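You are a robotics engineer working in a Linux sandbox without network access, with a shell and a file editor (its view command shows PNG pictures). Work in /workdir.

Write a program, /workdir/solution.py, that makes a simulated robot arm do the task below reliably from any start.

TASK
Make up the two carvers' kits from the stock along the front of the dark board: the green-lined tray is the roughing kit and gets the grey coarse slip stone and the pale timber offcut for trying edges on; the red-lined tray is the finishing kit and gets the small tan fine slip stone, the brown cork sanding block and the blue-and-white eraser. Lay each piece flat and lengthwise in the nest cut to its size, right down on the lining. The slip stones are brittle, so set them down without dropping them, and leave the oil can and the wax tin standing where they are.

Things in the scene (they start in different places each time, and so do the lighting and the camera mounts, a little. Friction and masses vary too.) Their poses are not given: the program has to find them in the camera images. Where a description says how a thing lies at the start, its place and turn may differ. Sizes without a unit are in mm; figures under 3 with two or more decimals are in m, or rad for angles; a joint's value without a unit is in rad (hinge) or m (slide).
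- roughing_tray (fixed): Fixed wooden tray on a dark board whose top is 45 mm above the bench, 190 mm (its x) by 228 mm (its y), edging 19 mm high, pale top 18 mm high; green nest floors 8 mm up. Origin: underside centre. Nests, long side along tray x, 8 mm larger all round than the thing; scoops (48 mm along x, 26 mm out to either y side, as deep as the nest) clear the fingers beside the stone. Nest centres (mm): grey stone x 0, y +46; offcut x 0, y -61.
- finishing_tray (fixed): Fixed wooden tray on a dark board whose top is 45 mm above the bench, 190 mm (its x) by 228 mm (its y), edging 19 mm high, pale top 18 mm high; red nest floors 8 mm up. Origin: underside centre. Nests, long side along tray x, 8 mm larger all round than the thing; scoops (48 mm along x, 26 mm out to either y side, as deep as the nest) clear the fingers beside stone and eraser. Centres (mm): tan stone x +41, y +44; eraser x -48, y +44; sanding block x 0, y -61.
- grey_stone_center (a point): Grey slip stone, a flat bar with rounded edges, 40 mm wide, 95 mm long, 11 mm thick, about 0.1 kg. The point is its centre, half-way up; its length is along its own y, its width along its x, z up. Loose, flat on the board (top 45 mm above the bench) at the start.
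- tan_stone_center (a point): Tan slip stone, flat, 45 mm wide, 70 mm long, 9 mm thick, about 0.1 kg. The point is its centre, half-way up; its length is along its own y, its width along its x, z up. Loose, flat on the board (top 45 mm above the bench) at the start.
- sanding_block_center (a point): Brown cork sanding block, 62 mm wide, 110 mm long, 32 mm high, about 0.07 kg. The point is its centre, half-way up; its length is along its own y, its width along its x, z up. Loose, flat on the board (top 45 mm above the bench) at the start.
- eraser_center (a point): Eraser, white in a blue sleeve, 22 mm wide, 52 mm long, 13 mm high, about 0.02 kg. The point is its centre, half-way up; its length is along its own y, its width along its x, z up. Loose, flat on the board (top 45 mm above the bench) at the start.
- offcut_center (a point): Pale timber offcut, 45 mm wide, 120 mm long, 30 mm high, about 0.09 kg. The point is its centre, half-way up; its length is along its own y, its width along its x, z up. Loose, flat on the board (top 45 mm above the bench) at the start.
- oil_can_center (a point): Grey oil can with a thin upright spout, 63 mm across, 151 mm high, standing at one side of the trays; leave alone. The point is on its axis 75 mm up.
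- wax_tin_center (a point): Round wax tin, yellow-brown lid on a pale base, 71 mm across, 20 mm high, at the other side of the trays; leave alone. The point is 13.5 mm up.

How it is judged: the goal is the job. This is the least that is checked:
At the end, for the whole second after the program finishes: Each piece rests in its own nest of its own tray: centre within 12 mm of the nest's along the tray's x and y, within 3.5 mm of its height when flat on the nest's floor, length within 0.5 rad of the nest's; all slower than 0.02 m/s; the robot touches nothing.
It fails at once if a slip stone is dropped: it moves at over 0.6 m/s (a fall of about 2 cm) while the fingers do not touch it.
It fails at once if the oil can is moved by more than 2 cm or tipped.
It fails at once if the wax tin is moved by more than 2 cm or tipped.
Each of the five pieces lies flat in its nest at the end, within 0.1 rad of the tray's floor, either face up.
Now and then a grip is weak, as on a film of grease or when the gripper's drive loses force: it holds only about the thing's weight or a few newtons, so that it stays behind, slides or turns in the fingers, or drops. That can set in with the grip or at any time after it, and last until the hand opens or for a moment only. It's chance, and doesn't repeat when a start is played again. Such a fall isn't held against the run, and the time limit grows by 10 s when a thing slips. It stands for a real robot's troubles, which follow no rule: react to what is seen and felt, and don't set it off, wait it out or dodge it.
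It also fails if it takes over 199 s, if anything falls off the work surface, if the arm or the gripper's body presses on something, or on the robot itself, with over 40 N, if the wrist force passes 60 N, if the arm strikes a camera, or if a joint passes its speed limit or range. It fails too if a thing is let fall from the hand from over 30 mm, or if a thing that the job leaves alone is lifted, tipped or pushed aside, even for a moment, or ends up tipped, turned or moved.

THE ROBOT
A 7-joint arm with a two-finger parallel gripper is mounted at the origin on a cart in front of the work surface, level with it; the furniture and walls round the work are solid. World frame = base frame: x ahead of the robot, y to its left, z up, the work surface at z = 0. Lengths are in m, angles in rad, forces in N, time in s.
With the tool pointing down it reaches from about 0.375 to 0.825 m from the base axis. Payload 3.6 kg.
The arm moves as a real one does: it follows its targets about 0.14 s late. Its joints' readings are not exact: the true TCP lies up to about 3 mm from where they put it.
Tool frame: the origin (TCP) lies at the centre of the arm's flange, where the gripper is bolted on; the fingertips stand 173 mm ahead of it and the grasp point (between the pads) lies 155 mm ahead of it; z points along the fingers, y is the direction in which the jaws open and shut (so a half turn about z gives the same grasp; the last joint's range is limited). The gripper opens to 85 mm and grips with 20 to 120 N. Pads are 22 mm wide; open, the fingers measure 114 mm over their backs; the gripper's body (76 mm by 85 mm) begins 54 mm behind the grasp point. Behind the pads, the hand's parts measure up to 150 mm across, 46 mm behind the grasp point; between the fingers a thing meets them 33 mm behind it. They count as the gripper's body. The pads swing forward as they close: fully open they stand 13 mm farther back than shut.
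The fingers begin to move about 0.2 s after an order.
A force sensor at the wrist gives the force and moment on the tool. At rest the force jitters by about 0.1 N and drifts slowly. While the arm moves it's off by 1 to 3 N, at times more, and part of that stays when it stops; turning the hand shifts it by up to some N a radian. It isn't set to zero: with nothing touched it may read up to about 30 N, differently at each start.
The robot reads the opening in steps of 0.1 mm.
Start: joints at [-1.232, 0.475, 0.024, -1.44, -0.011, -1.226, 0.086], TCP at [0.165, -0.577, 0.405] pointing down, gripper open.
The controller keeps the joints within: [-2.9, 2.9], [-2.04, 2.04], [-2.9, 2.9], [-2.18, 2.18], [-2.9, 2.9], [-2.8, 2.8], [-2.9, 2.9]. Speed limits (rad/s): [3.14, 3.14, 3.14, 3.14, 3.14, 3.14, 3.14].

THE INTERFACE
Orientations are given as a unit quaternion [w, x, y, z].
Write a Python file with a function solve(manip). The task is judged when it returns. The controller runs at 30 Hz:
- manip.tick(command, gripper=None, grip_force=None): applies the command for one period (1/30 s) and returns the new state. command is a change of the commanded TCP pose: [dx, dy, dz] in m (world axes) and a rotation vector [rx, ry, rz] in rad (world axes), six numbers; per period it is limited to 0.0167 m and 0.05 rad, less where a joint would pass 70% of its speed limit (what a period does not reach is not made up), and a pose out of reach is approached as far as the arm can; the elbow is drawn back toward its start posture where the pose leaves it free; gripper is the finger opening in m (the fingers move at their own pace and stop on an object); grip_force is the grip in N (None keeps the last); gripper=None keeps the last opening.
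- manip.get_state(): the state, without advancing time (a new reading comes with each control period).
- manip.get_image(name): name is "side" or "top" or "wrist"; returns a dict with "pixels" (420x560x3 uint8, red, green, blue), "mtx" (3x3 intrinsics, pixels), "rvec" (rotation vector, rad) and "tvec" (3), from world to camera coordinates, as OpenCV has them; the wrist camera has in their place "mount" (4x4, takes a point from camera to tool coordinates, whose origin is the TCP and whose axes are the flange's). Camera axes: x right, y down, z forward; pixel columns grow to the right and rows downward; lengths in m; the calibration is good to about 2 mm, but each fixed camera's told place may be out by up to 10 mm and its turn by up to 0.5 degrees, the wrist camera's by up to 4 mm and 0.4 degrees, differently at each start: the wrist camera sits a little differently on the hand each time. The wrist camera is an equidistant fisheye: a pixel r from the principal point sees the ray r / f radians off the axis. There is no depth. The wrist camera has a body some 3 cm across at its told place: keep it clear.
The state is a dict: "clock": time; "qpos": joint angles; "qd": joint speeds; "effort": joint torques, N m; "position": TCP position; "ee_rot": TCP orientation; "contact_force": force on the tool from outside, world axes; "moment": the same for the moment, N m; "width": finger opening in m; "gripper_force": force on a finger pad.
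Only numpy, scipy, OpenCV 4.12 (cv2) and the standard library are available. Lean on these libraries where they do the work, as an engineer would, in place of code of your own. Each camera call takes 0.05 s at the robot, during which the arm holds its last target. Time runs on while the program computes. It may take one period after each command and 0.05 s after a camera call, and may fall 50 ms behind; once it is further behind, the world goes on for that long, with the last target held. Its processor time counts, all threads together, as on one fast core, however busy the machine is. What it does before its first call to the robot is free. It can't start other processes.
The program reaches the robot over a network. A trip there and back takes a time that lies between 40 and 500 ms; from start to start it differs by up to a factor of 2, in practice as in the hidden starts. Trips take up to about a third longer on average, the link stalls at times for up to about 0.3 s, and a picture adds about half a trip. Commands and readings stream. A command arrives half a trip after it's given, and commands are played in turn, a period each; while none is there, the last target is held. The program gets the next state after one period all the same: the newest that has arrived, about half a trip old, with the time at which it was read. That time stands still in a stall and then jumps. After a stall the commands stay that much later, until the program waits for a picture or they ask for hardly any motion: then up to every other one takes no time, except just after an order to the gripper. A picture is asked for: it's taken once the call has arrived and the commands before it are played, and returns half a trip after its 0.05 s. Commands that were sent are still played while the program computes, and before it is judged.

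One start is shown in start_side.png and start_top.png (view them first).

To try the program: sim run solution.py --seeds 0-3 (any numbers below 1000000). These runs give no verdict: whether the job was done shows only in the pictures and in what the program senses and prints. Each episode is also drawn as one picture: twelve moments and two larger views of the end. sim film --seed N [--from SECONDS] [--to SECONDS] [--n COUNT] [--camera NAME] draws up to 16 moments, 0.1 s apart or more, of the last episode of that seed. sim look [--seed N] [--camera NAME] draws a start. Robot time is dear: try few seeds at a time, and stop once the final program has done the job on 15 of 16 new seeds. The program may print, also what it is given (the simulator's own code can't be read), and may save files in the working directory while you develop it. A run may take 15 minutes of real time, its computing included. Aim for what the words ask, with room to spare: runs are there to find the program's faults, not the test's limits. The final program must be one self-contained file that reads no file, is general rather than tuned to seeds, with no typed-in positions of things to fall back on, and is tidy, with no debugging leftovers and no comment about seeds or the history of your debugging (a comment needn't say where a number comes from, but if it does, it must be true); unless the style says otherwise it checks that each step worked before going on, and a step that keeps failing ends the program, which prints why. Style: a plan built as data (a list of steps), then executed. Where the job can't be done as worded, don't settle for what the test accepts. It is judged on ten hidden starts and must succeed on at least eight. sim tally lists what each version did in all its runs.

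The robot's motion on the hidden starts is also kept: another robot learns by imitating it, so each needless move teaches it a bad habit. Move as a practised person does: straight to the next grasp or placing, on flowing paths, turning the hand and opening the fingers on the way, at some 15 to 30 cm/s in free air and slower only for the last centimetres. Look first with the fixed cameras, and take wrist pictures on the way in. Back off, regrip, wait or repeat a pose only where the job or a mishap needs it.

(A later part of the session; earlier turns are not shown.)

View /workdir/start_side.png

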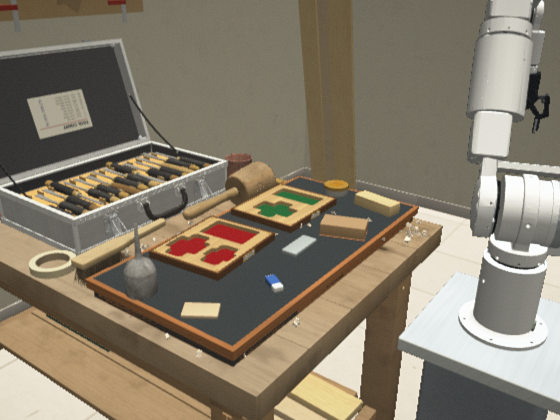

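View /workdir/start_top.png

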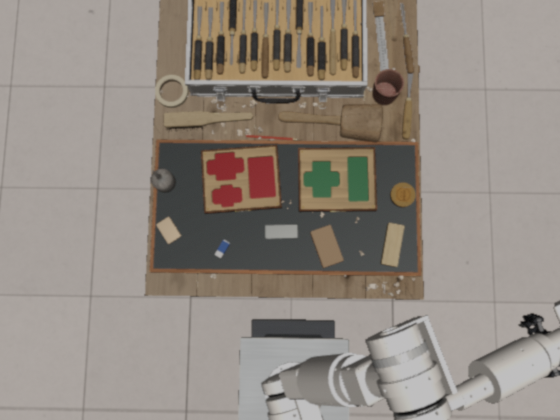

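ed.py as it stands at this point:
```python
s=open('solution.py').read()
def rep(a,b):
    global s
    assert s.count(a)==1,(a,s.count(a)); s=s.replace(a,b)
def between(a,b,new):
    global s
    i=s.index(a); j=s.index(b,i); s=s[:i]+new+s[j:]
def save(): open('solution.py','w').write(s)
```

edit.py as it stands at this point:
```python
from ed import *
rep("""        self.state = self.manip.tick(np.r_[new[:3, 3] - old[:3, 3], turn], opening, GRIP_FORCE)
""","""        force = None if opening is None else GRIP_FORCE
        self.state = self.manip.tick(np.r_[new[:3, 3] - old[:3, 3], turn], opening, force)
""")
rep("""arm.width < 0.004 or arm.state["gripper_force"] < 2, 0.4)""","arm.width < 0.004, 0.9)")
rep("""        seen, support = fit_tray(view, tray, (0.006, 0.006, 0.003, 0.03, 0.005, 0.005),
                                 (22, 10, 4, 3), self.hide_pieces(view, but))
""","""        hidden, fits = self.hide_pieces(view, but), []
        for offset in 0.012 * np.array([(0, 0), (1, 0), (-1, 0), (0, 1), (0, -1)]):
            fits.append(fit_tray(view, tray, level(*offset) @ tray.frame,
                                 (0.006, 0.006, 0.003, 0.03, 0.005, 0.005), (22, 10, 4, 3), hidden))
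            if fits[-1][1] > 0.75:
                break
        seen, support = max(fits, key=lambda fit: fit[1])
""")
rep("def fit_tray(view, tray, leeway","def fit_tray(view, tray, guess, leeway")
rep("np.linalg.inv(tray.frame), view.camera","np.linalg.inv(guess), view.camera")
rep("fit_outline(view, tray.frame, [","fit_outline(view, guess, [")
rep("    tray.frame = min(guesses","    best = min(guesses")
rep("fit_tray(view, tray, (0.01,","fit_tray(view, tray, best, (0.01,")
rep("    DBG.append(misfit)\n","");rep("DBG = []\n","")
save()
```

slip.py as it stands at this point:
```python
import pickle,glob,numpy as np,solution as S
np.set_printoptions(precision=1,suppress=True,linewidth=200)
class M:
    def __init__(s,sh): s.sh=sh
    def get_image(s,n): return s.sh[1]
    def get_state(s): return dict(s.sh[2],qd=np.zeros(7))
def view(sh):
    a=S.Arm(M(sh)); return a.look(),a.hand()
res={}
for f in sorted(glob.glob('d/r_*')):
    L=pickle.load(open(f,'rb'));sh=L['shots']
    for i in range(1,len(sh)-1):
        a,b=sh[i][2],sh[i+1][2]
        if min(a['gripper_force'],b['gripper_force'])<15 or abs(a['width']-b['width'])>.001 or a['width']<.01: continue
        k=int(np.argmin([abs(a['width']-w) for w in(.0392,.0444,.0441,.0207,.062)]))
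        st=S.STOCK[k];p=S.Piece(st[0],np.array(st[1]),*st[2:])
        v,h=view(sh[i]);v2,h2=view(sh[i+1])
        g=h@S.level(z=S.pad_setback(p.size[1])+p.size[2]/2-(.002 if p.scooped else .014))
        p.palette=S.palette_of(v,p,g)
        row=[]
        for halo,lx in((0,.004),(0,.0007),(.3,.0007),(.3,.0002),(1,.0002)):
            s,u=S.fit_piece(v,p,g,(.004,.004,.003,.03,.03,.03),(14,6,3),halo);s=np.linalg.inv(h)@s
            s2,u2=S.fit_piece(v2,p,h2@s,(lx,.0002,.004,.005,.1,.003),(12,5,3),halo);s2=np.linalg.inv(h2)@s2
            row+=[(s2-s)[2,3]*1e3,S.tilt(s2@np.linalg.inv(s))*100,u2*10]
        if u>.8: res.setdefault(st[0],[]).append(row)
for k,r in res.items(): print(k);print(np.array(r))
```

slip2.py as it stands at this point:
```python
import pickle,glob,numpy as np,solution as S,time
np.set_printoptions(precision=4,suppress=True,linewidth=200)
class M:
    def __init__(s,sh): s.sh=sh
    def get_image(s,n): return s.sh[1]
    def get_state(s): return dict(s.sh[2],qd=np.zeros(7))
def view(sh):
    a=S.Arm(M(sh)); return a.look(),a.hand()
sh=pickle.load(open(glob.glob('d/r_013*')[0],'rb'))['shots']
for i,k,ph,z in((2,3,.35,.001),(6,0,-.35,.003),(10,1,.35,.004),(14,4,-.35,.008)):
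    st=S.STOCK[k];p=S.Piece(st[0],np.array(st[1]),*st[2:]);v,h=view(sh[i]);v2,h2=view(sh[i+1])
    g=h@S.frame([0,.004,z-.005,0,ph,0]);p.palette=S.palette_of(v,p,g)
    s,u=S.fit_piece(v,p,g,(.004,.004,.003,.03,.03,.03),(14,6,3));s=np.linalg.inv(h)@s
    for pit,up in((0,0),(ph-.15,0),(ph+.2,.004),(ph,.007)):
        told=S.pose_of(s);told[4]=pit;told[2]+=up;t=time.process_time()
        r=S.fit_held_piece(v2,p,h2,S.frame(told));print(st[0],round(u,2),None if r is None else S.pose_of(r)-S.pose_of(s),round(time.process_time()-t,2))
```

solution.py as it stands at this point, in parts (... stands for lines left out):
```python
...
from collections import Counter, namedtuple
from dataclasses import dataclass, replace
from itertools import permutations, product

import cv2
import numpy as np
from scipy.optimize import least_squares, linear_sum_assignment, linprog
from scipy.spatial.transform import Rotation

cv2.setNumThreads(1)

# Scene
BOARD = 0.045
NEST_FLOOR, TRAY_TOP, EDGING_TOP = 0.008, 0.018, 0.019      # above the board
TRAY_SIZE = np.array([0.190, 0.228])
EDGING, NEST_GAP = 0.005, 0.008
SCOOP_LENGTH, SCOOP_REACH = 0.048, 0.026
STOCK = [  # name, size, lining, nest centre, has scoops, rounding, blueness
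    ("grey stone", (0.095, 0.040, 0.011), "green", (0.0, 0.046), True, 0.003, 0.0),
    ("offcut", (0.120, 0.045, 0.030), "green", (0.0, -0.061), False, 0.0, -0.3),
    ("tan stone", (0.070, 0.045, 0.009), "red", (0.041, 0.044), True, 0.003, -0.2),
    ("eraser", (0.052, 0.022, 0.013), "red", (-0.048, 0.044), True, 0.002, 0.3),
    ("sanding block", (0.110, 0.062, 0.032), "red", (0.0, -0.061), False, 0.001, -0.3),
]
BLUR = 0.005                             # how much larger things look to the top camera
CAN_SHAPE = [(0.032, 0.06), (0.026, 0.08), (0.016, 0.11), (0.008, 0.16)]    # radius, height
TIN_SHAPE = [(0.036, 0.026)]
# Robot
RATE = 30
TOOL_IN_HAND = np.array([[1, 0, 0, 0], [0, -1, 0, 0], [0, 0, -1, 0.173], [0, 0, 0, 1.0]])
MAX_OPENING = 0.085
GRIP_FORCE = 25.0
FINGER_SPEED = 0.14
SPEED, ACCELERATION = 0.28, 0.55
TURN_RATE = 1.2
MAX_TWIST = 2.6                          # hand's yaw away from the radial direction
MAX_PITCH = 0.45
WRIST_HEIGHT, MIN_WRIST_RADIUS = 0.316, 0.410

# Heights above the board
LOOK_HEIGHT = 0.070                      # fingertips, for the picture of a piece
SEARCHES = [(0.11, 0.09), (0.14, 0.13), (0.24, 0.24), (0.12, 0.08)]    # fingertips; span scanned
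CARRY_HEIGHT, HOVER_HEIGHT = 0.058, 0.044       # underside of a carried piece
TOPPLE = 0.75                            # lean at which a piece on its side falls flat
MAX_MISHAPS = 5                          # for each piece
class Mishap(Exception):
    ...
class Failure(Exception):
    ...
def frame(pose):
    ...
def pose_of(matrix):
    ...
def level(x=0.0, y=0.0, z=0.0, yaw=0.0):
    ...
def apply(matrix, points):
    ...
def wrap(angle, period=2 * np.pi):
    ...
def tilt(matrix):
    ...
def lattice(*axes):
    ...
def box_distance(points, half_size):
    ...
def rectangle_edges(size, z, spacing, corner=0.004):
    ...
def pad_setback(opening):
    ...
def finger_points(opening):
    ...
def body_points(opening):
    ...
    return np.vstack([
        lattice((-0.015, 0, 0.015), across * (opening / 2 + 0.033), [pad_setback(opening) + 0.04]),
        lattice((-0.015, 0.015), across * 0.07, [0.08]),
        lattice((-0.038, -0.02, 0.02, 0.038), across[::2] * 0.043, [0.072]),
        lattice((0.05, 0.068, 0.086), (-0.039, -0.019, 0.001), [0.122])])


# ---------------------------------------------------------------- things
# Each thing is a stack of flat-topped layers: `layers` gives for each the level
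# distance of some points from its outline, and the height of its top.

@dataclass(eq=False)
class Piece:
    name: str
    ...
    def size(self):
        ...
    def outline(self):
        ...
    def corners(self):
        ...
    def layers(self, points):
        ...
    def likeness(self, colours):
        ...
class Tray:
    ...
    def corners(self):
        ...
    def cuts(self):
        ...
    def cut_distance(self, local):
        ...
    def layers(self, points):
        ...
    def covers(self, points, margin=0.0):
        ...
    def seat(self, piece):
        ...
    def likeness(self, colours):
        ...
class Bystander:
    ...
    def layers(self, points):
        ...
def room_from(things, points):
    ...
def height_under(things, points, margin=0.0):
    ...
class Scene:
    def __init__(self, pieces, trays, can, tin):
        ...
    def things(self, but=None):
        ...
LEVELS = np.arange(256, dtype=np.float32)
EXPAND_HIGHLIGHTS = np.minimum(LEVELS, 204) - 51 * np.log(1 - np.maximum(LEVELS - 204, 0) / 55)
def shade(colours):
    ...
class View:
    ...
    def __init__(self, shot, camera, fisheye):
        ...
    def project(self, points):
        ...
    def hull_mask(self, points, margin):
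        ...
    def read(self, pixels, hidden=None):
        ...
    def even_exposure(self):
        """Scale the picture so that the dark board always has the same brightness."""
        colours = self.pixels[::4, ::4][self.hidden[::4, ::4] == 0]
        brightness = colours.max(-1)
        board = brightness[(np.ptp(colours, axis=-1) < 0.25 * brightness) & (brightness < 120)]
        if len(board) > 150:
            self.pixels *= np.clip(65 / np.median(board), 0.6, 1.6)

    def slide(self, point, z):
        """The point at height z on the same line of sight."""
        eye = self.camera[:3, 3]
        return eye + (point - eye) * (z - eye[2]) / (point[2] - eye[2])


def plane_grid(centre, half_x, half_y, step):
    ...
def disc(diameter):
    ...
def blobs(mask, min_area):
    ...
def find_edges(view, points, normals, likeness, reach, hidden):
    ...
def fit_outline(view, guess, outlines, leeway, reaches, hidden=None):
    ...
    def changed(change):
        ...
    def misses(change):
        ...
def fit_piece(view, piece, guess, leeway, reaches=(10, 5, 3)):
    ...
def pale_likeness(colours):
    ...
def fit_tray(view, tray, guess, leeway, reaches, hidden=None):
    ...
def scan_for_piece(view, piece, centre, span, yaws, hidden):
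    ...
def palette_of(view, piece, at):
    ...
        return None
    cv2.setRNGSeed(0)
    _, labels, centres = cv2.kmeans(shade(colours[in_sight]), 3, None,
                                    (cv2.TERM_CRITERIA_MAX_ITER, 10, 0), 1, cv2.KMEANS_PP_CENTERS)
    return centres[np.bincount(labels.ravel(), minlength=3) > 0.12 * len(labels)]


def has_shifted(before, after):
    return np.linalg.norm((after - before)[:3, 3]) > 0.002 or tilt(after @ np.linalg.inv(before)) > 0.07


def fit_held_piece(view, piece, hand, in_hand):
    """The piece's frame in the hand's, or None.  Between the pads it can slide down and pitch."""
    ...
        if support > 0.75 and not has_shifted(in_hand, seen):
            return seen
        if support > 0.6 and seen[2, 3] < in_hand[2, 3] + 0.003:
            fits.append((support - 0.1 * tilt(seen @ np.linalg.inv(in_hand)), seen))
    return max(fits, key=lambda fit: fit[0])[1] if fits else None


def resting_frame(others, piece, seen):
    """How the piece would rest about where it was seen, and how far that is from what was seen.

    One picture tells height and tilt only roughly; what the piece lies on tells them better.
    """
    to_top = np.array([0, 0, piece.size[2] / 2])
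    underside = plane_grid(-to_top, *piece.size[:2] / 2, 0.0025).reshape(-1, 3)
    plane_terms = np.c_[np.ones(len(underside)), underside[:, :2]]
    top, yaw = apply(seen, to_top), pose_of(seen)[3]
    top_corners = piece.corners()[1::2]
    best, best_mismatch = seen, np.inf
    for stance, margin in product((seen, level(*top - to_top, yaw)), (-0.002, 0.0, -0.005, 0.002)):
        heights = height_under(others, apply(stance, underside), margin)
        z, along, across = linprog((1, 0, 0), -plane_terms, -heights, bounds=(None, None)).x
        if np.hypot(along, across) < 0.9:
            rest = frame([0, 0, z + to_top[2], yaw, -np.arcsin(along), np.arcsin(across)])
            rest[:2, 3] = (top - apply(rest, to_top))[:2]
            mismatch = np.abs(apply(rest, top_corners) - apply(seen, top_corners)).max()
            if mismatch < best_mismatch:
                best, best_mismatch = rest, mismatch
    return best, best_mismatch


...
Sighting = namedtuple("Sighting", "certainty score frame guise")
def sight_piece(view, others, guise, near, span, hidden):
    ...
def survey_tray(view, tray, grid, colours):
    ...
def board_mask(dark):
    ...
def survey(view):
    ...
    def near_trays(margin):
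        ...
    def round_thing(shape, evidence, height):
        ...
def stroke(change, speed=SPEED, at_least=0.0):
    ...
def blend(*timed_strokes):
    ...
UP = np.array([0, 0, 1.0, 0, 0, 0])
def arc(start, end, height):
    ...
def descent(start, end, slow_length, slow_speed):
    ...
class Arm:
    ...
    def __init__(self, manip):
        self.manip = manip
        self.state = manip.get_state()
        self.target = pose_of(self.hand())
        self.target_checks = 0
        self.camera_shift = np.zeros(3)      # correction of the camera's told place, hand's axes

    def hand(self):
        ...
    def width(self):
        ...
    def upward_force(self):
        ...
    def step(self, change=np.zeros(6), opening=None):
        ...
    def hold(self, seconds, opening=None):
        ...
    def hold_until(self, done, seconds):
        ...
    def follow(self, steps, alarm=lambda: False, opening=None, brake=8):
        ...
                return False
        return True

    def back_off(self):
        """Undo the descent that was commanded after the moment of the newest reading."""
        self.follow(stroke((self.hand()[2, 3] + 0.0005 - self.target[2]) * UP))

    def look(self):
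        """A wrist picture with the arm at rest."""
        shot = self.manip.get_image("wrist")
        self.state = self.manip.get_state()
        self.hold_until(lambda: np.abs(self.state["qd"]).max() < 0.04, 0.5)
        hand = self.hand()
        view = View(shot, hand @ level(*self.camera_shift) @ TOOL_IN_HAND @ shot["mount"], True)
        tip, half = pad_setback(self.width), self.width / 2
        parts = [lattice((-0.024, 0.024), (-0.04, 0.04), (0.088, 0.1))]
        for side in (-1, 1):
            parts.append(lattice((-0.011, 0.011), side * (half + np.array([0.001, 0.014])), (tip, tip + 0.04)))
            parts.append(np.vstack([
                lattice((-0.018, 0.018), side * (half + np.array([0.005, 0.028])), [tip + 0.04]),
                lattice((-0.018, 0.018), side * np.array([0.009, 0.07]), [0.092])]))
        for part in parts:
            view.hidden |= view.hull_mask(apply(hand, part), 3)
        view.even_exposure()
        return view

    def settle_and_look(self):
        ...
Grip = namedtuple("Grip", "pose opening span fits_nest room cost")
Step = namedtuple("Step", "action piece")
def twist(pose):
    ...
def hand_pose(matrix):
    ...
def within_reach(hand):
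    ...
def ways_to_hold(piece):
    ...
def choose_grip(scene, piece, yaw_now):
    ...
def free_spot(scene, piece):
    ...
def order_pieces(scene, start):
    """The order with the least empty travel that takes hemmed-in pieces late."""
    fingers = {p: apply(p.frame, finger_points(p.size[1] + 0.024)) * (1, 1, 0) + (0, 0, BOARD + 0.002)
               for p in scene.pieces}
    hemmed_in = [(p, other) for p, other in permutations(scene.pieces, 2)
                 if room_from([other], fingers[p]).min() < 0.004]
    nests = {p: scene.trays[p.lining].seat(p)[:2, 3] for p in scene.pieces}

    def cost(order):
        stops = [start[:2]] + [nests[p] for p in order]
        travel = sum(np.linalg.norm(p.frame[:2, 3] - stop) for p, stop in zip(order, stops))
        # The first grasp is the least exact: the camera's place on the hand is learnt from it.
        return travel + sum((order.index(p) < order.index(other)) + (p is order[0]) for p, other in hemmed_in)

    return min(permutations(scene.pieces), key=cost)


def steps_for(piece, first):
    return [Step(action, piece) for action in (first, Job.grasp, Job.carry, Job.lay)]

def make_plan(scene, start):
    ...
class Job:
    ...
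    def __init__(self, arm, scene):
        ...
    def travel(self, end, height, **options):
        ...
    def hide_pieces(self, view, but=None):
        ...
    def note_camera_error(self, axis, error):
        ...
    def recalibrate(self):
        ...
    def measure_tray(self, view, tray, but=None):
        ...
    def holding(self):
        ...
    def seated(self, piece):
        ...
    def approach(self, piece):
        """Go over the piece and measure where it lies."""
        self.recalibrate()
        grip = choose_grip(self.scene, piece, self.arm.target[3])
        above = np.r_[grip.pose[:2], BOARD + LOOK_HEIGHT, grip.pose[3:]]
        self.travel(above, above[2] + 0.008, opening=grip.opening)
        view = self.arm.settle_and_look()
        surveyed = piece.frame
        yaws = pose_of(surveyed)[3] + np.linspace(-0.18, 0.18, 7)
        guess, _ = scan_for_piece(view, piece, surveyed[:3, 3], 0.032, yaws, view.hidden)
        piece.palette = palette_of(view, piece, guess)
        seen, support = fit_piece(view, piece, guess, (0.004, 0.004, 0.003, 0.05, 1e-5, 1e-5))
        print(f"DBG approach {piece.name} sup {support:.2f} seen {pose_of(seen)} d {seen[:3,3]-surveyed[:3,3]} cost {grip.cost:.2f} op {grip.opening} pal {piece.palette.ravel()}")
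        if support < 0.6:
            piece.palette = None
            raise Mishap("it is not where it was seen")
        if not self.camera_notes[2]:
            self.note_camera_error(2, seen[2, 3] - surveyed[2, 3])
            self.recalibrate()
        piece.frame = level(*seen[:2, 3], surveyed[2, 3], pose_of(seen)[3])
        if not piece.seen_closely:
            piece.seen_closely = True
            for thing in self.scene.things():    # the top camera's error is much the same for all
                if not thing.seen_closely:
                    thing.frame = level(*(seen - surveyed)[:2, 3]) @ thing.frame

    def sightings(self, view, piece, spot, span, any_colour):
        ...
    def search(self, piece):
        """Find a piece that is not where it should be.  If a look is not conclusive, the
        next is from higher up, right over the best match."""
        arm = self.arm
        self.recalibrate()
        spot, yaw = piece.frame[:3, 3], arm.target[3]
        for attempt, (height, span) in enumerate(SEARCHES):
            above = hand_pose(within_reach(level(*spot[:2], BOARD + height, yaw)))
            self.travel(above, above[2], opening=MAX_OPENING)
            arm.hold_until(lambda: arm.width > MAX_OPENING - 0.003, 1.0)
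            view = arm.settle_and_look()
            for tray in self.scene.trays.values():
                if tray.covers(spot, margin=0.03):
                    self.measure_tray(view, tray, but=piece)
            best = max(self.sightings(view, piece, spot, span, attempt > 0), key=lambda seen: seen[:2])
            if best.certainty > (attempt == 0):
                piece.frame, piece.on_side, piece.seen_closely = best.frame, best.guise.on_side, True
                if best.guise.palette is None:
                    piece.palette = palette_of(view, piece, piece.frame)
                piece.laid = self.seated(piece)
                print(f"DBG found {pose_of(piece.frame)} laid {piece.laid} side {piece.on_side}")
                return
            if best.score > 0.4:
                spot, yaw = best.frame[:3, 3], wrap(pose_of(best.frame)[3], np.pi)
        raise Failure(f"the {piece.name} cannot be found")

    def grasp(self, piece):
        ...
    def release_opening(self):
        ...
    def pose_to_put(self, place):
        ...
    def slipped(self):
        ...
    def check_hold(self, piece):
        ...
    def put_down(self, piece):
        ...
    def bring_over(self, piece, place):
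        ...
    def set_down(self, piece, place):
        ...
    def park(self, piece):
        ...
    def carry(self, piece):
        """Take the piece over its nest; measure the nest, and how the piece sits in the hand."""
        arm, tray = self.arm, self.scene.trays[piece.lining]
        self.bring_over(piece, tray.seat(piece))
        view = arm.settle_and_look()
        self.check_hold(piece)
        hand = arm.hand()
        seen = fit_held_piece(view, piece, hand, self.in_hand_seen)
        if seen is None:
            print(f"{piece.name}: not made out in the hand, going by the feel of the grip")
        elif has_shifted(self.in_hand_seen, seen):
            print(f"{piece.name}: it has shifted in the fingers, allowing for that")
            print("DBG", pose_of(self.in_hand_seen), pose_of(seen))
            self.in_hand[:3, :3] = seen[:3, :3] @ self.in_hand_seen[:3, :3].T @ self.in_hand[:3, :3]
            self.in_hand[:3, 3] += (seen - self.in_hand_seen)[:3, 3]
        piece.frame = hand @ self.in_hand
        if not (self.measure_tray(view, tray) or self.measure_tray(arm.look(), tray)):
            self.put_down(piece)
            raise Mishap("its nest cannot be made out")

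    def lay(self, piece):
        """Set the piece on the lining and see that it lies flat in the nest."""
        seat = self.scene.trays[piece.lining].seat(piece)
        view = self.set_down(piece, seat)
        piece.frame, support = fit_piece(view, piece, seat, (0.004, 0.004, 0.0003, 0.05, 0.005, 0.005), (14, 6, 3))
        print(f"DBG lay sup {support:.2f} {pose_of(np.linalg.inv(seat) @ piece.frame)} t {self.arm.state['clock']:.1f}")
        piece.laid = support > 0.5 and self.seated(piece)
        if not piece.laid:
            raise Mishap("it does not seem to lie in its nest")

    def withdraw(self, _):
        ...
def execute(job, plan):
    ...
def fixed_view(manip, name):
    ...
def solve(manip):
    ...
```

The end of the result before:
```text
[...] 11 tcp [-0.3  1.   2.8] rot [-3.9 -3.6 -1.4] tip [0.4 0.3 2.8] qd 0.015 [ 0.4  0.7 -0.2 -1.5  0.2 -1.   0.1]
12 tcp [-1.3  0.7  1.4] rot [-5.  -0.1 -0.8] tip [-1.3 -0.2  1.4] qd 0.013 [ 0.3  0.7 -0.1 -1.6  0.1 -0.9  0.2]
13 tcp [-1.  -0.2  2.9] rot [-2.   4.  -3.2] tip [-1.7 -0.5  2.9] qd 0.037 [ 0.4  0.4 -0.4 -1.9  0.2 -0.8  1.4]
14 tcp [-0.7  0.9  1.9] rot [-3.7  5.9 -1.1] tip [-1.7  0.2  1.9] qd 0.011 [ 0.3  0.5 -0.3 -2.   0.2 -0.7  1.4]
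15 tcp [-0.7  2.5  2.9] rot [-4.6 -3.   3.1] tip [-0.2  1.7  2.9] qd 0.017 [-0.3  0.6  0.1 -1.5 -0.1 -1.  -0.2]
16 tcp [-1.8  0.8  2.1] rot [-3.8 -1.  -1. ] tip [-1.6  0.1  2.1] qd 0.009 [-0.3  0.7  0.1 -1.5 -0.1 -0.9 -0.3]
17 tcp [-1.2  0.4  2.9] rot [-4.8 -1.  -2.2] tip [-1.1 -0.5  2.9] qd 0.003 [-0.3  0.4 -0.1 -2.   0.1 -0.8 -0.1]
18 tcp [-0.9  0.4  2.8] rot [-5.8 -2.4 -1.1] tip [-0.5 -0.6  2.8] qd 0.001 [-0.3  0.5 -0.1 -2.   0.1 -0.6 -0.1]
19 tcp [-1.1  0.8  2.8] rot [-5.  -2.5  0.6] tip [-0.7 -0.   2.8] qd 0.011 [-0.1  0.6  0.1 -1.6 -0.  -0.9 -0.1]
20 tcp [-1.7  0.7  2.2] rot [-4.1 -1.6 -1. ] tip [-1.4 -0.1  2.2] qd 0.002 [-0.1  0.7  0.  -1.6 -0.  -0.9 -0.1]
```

```bash
cd /workdir; cat > edit.py <<'E'
from ed import *
rep("""        self.target = pose_of(self.hand())
        self.target_checks = 0
""","""        # The commanded pose is reckoned from the commands, and trued by the readings at rest.
        self.target = np.r_[self.state["position"] - TOOL_IN_HAND[:3, 3], pose_of(self.hand())[3], 0, 0]
        self.target_errors = np.empty((0, 6))
""")
between("    def look(self):","# ------",'''    def true_up_target(self):
        error = pose_of(self.hand()) - self.target
        error[3:] = wrap(error[3:])
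        commands_lost = np.abs(error[:3]).max() > 0.012 or np.abs(error[3:]).max() > 0.03
        errors = error[None] if commands_lost else np.vstack([self.target_errors, error])
        correction = np.median(errors, 0)
        self.target, self.target_errors = self.target + correction, errors - correction

    def look(self, settle=0.0):
        """A wrist picture with the arm at rest."""
        self.hold(settle)
        shot = self.manip.get_image("wrist")
        self.state = self.manip.get_state()
        self.hold_until(lambda: np.abs(self.state["qd"]).max() < 0.08, 0.5)      # it may be stale
        self.true_up_target()
        hand = self.hand()
        view = View(shot, hand @ level(*self.camera_shift) @ TOOL_IN_HAND @ shot["mount"], True)
        for part in gripper_parts(self.width):
            view.hidden |= view.hull_mask(apply(hand, part), 3)
        view.even_exposure()
        view.hide_black_fringe()
        return view


''')
import ed
ed.s=ed.s.replace("settle_and_look()","look(SETTLE_TIME)")
rep("TURN_RATE = 1.2\n","TURN_RATE = 1.2\nSETTLE_TIME = 0.17\n")
rep('''# ---------------------------------------------------------------- things''','''def gripper_parts(opening):
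    """Corners of the convex parts of the gripper that the wrist camera sees."""
    tip, half = pad_setback(opening), opening / 2
    yield lattice((-0.024, 0.024), (-0.04, 0.04), (0.088, 0.1))
    for side in (-1, 1):
        yield lattice((-0.011, 0.011), side * (half + np.array([0.001, 0.014])), (tip, tip + 0.04))
        yield np.vstack([lattice((-0.018, 0.018), side * (half + np.array([0.005, 0.028])), [tip + 0.04]),
                         lattice((-0.018, 0.018), side * np.array([0.009, 0.07]), [0.092])])


# ---------------------------------------------------------------- things''')
rep("    def slide(self",'''    def hide_black_fringe(self):
        """Extend what is hidden over the bits of the black gripper that stick out of it."""
        black = cv2.morphologyEx((self.pixels.max(-1) < 38).astype(np.uint8), cv2.MORPH_OPEN, disc(3))
        self.hidden |= black & cv2.dilate(self.hidden, disc(31))

    def slide(self''')
between("def has_shifted","def resting_frame",'''def shifted_frame(view, piece, hand, in_hand):
    """The piece's new frame in the hand's if it has clearly slid down or pitched, else None."""
    _, unmoved_support = fit_piece(view, piece, hand @ in_hand, (1e-4, 1e-4, 1e-4, 1e-3, 1e-3, 1e-3), (3,))
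    best, best_support = None, max(unmoved_support + 0.15, 0.7)
    for pitch, drop in product((0, 0.2, -0.2, 0.4, -0.4, 0.7, -0.7), (0, 0.006)):
        if best_support > 0.97:
            break
        guess = level(z=-drop) @ in_hand @ frame([0, 0, 0, 0, pitch, 0])
        leeway = (0.0007 + 0.004 * abs(pitch), 0.0003, 0.004, 0.005, 0.1, 0.003)
        seen, support = fit_piece(view, piece, hand @ guess, leeway, (12, 5, 3))
        seen = np.linalg.inv(hand) @ seen
        if support > best_support and seen[2, 3] < in_hand[2, 3] + 0.003:
            best, best_support = seen, support + 0.03
    DBGV[:] = [unmoved_support, best_support]
    return best


''')
between("        seen = fit_held_piece","            print(f\"{piece.name}: it has shifted",'''        seen = shifted_frame(view, piece, hand, self.in_hand_seen)
        if seen is not None:
''')
rep("cv2.setNumThreads(1)\n","cv2.setNumThreads(1)\nDBGV = []\n")
rep("piece.laid = support > 0.5","piece.laid = support > 0.4")
between("        # The first grasp is","    return min(permutations",'''        too_soon = sum(order.index(p) < order.index(other) for p, other in hemmed_in)
        # The camera's place on the hand is learnt from the first grasp: it needs room, and a large piece.
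        first = order[0]
        return travel + too_soon + any(p is first for p, _ in hemmed_in) + 0.15 * (first.size[1] < 0.03)

''')
save()
E
python3 edit.py; cat > slip.py <<'E'
import pickle,glob,numpy as np,solution as S
np.set_printoptions(precision=3,suppress=True,linewidth=200)
class M:
    def __init__(s,sh): s.sh=sh
    def get_image(s,n): return s.sh[1]
    def get_state(s): return dict(s.sh[2],qd=np.zeros(7))
def view(sh):
    a=S.Arm(M(sh)); return a.look(),a.hand()
res={}
for f in sorted(glob.glob('d/r_*')):
    if 'r_013' in f: continue
    L=pickle.load(open(f,'rb'));sh=L['shots']
    for i in range(1,len(sh)-1):
        a,b=sh[i][2],sh[i+1][2]
        if min(a['gripper_force'],b['gripper_force'])<15 or abs(a['width']-b['width'])>.001 or a['width']<.01: continue
        k=int(np.argmin([abs(a['width']-w) for w in(.0392,.0444,.0441,.0207,.062)]))
        st=S.STOCK[k];p=S.Piece(st[0],np.array(st[1]),*st[2:])
        v,h=view(sh[i]);v2,h2=view(sh[i+1])
        g=h@S.level(z=S.pad_setback(p.size[1])+p.size[2]/2-(.002 if p.scooped else .014))
        p.palette=S.palette_of(v,p,g)
        s,u=S.fit_piece(v,p,g,(.004,.004,.003,.03,.03,.03),(14,6,3));s=np.linalg.inv(h)@s
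        if u<.6: print('low',f,st[0],u);continue
        r=S.shifted_frame(v2,p,h2,s);um=S.DBGV[0]
        if r is not None: print(f,i,st[0],round(u,2),np.array(S.DBGV),S.pose_of(r)-S.pose_of(s))
        row=[u,um]
        for dz in(.002,.003,.005):
            r=S.shifted_frame(v2,p,h2,S.level(z=dz)@s);row.append(np.nan if r is None else (r-s)[2,3]*1e3)
        res.setdefault(st[0],[]).append(row)
for k,r in res.items():
    r=np.array(r);print(k,len(r),'grasp sup',np.sort(r[:,0])[:4],'unmoved',np.sort(r[:,1])[:5],'detected 2/3/5mm',np.isfinite(r[:,2:]).mean(0),'err',np.nanmax(abs(r[:,2:]),0))
E
python3 slip.py; sed -i 's/fit_held_piece/shifted_frame/' slip2.py; python3 slip2.py
```

```text
d/r_002_300.pkl 7 grey stone 1.0 [0.8  1.03] [-0.002 -0.    -0.    -0.001 -0.012 -0.   ]
d/r_002_300.pkl 19 tan stone 0.96 [0.78  1.008] [-0.002 -0.     0.    -0.001  0.005 -0.   ]
d/r_004_304.pkl 2 grey stone 1.0 [0.59 1.03] [-0.001 -0.    -0.005  0.    -0.012 -0.   ]
d/r_005_400.pkl 4 eraser 0.63 [0.562 1.003] [ 0.002  0.    -0.002  0.001  0.009  0.   ]
d/r_008_670.pkl 12 offcut 1.0 [0.676 1.03 ] [-0.    -0.    -0.004 -0.003  0.013  0.   ]
d/r_008_670.pkl 25 eraser 0.78 [0.76  0.988] [-0.001  0.    -0.001 -0.001  0.024 -0.   ]
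d/r_014_56.pkl 6 grey stone 1.0 [0.686 1.03 ] [-0.002  0.     0.001 -0.001 -0.006 -0.   ]
d/r_014_56.pkl 14 sanding block 0.88 [0.78 0.98] [-0.001  0.    -0.003 -0.001 -0.086 -0.   ]
d/r_019_95.pkl 18 sanding block 1.0 [0.814 1.006] [0.001 0.    0.    0.003 0.049 0.001]
sanding block 14 grasp sup [0.875 0.95  1.    1.   ] unmoved [0.78  0.805 0.814 0.902 0.905] detected 2/3/5mm [1. 1. 1.] err [3.303 3.685 1.985]
tan stone 14 grasp sup [0.86  0.957 0.977 1.   ] unmoved [0.78 1.   1.   1.   1.  ] detected 2/3/5mm [0.429 0.929 1.   ] err [0.982 0.927 0.839]
eraser 15 grasp sup [0.633 0.684 0.778 0.793] unmoved [0.562 0.6   0.742 0.76  0.833] detected 2/3/5mm [0.8 1.  1. ] err [2.282 4.794 5.62 ]
grey stone 15 grasp sup [0.732 0.975 1.    1.   ] unmoved [0.59  0.686 0.732 0.8   0.975] detected 2/3/5mm [0.267 1.    1.   ] err [4.5   4.509 4.428]
offcut 15 grasp sup [0.941 0.943 0.944 0.975] unmoved [0.676 0.969 0.97  0.971 0.972] detected 2/3/5mm [0.867 1.    1.   ] err [3.814 3.767 3.679]
eraser 0.68 [-0.0002 -0.0006 -0.0007 -0.0105  0.013  -0.0018] 0.13
eraser 0.68 [-0.0001 -0.0006 -0.0002 -0.0078  0.0809 -0.0023] 0.03
eraser 0.68 [-0.0001 -0.0007 -0.0002 -0.0004  0.0705  0.0005] 0.12
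eraser 0.68 [-0.0001 -0.0007  0.0001 -0.0044  0.0683 -0.0013] 0.02
grey stone 1.0 [ 0.     -0.0001 -0.0004 -0.0011 -0.0075  0.0003] 0.08
grey stone 1.0 [-0.0005  0.     -0.0011 -0.0001  0.0012  0.0006] 0.02
grey stone 1.0 [ 0.0016 -0.0001  0.0009  0.0055  0.04   -0.0005] 0.02
grey stone 1.0 [ 0.0007 -0.0001  0.0001 -0.0033 -0.0197  0.0008] 0.01
offcut 1.0 [-0.0002  0.0001 -0.0007 -0.0009 -0.0397 -0.0003] 0.01
offcut 1.0 [-0.0002  0.     -0.0001 -0.0003 -0.0148 -0.0001] 0.01
offcut 1.0 [-0.0003  0.     -0.0016  0.0017 -0.0284  0.0009] 0.02
offcut 1.0 [ 0.0003 -0.      0.0033  0.0006  0.0594 -0.    ] 0.01
sanding block 1.0 [-0.0001 -0.     -0.0002  0.0003 -0.0007 -0.0002] 0.11
sanding block 1.0 [-0.0001 -0.0001 -0.0002  0.0013 -0.0004 -0.0004] 0.09
sanding block 1.0 [-0.0001 -0.     -0.0002  0.0007 -0.0012 -0.0002] 0.1
sanding block 1.0 [ 0.0001 -0.     -0.0003  0.0006 -0.0053 -0.0002] 0.08
```

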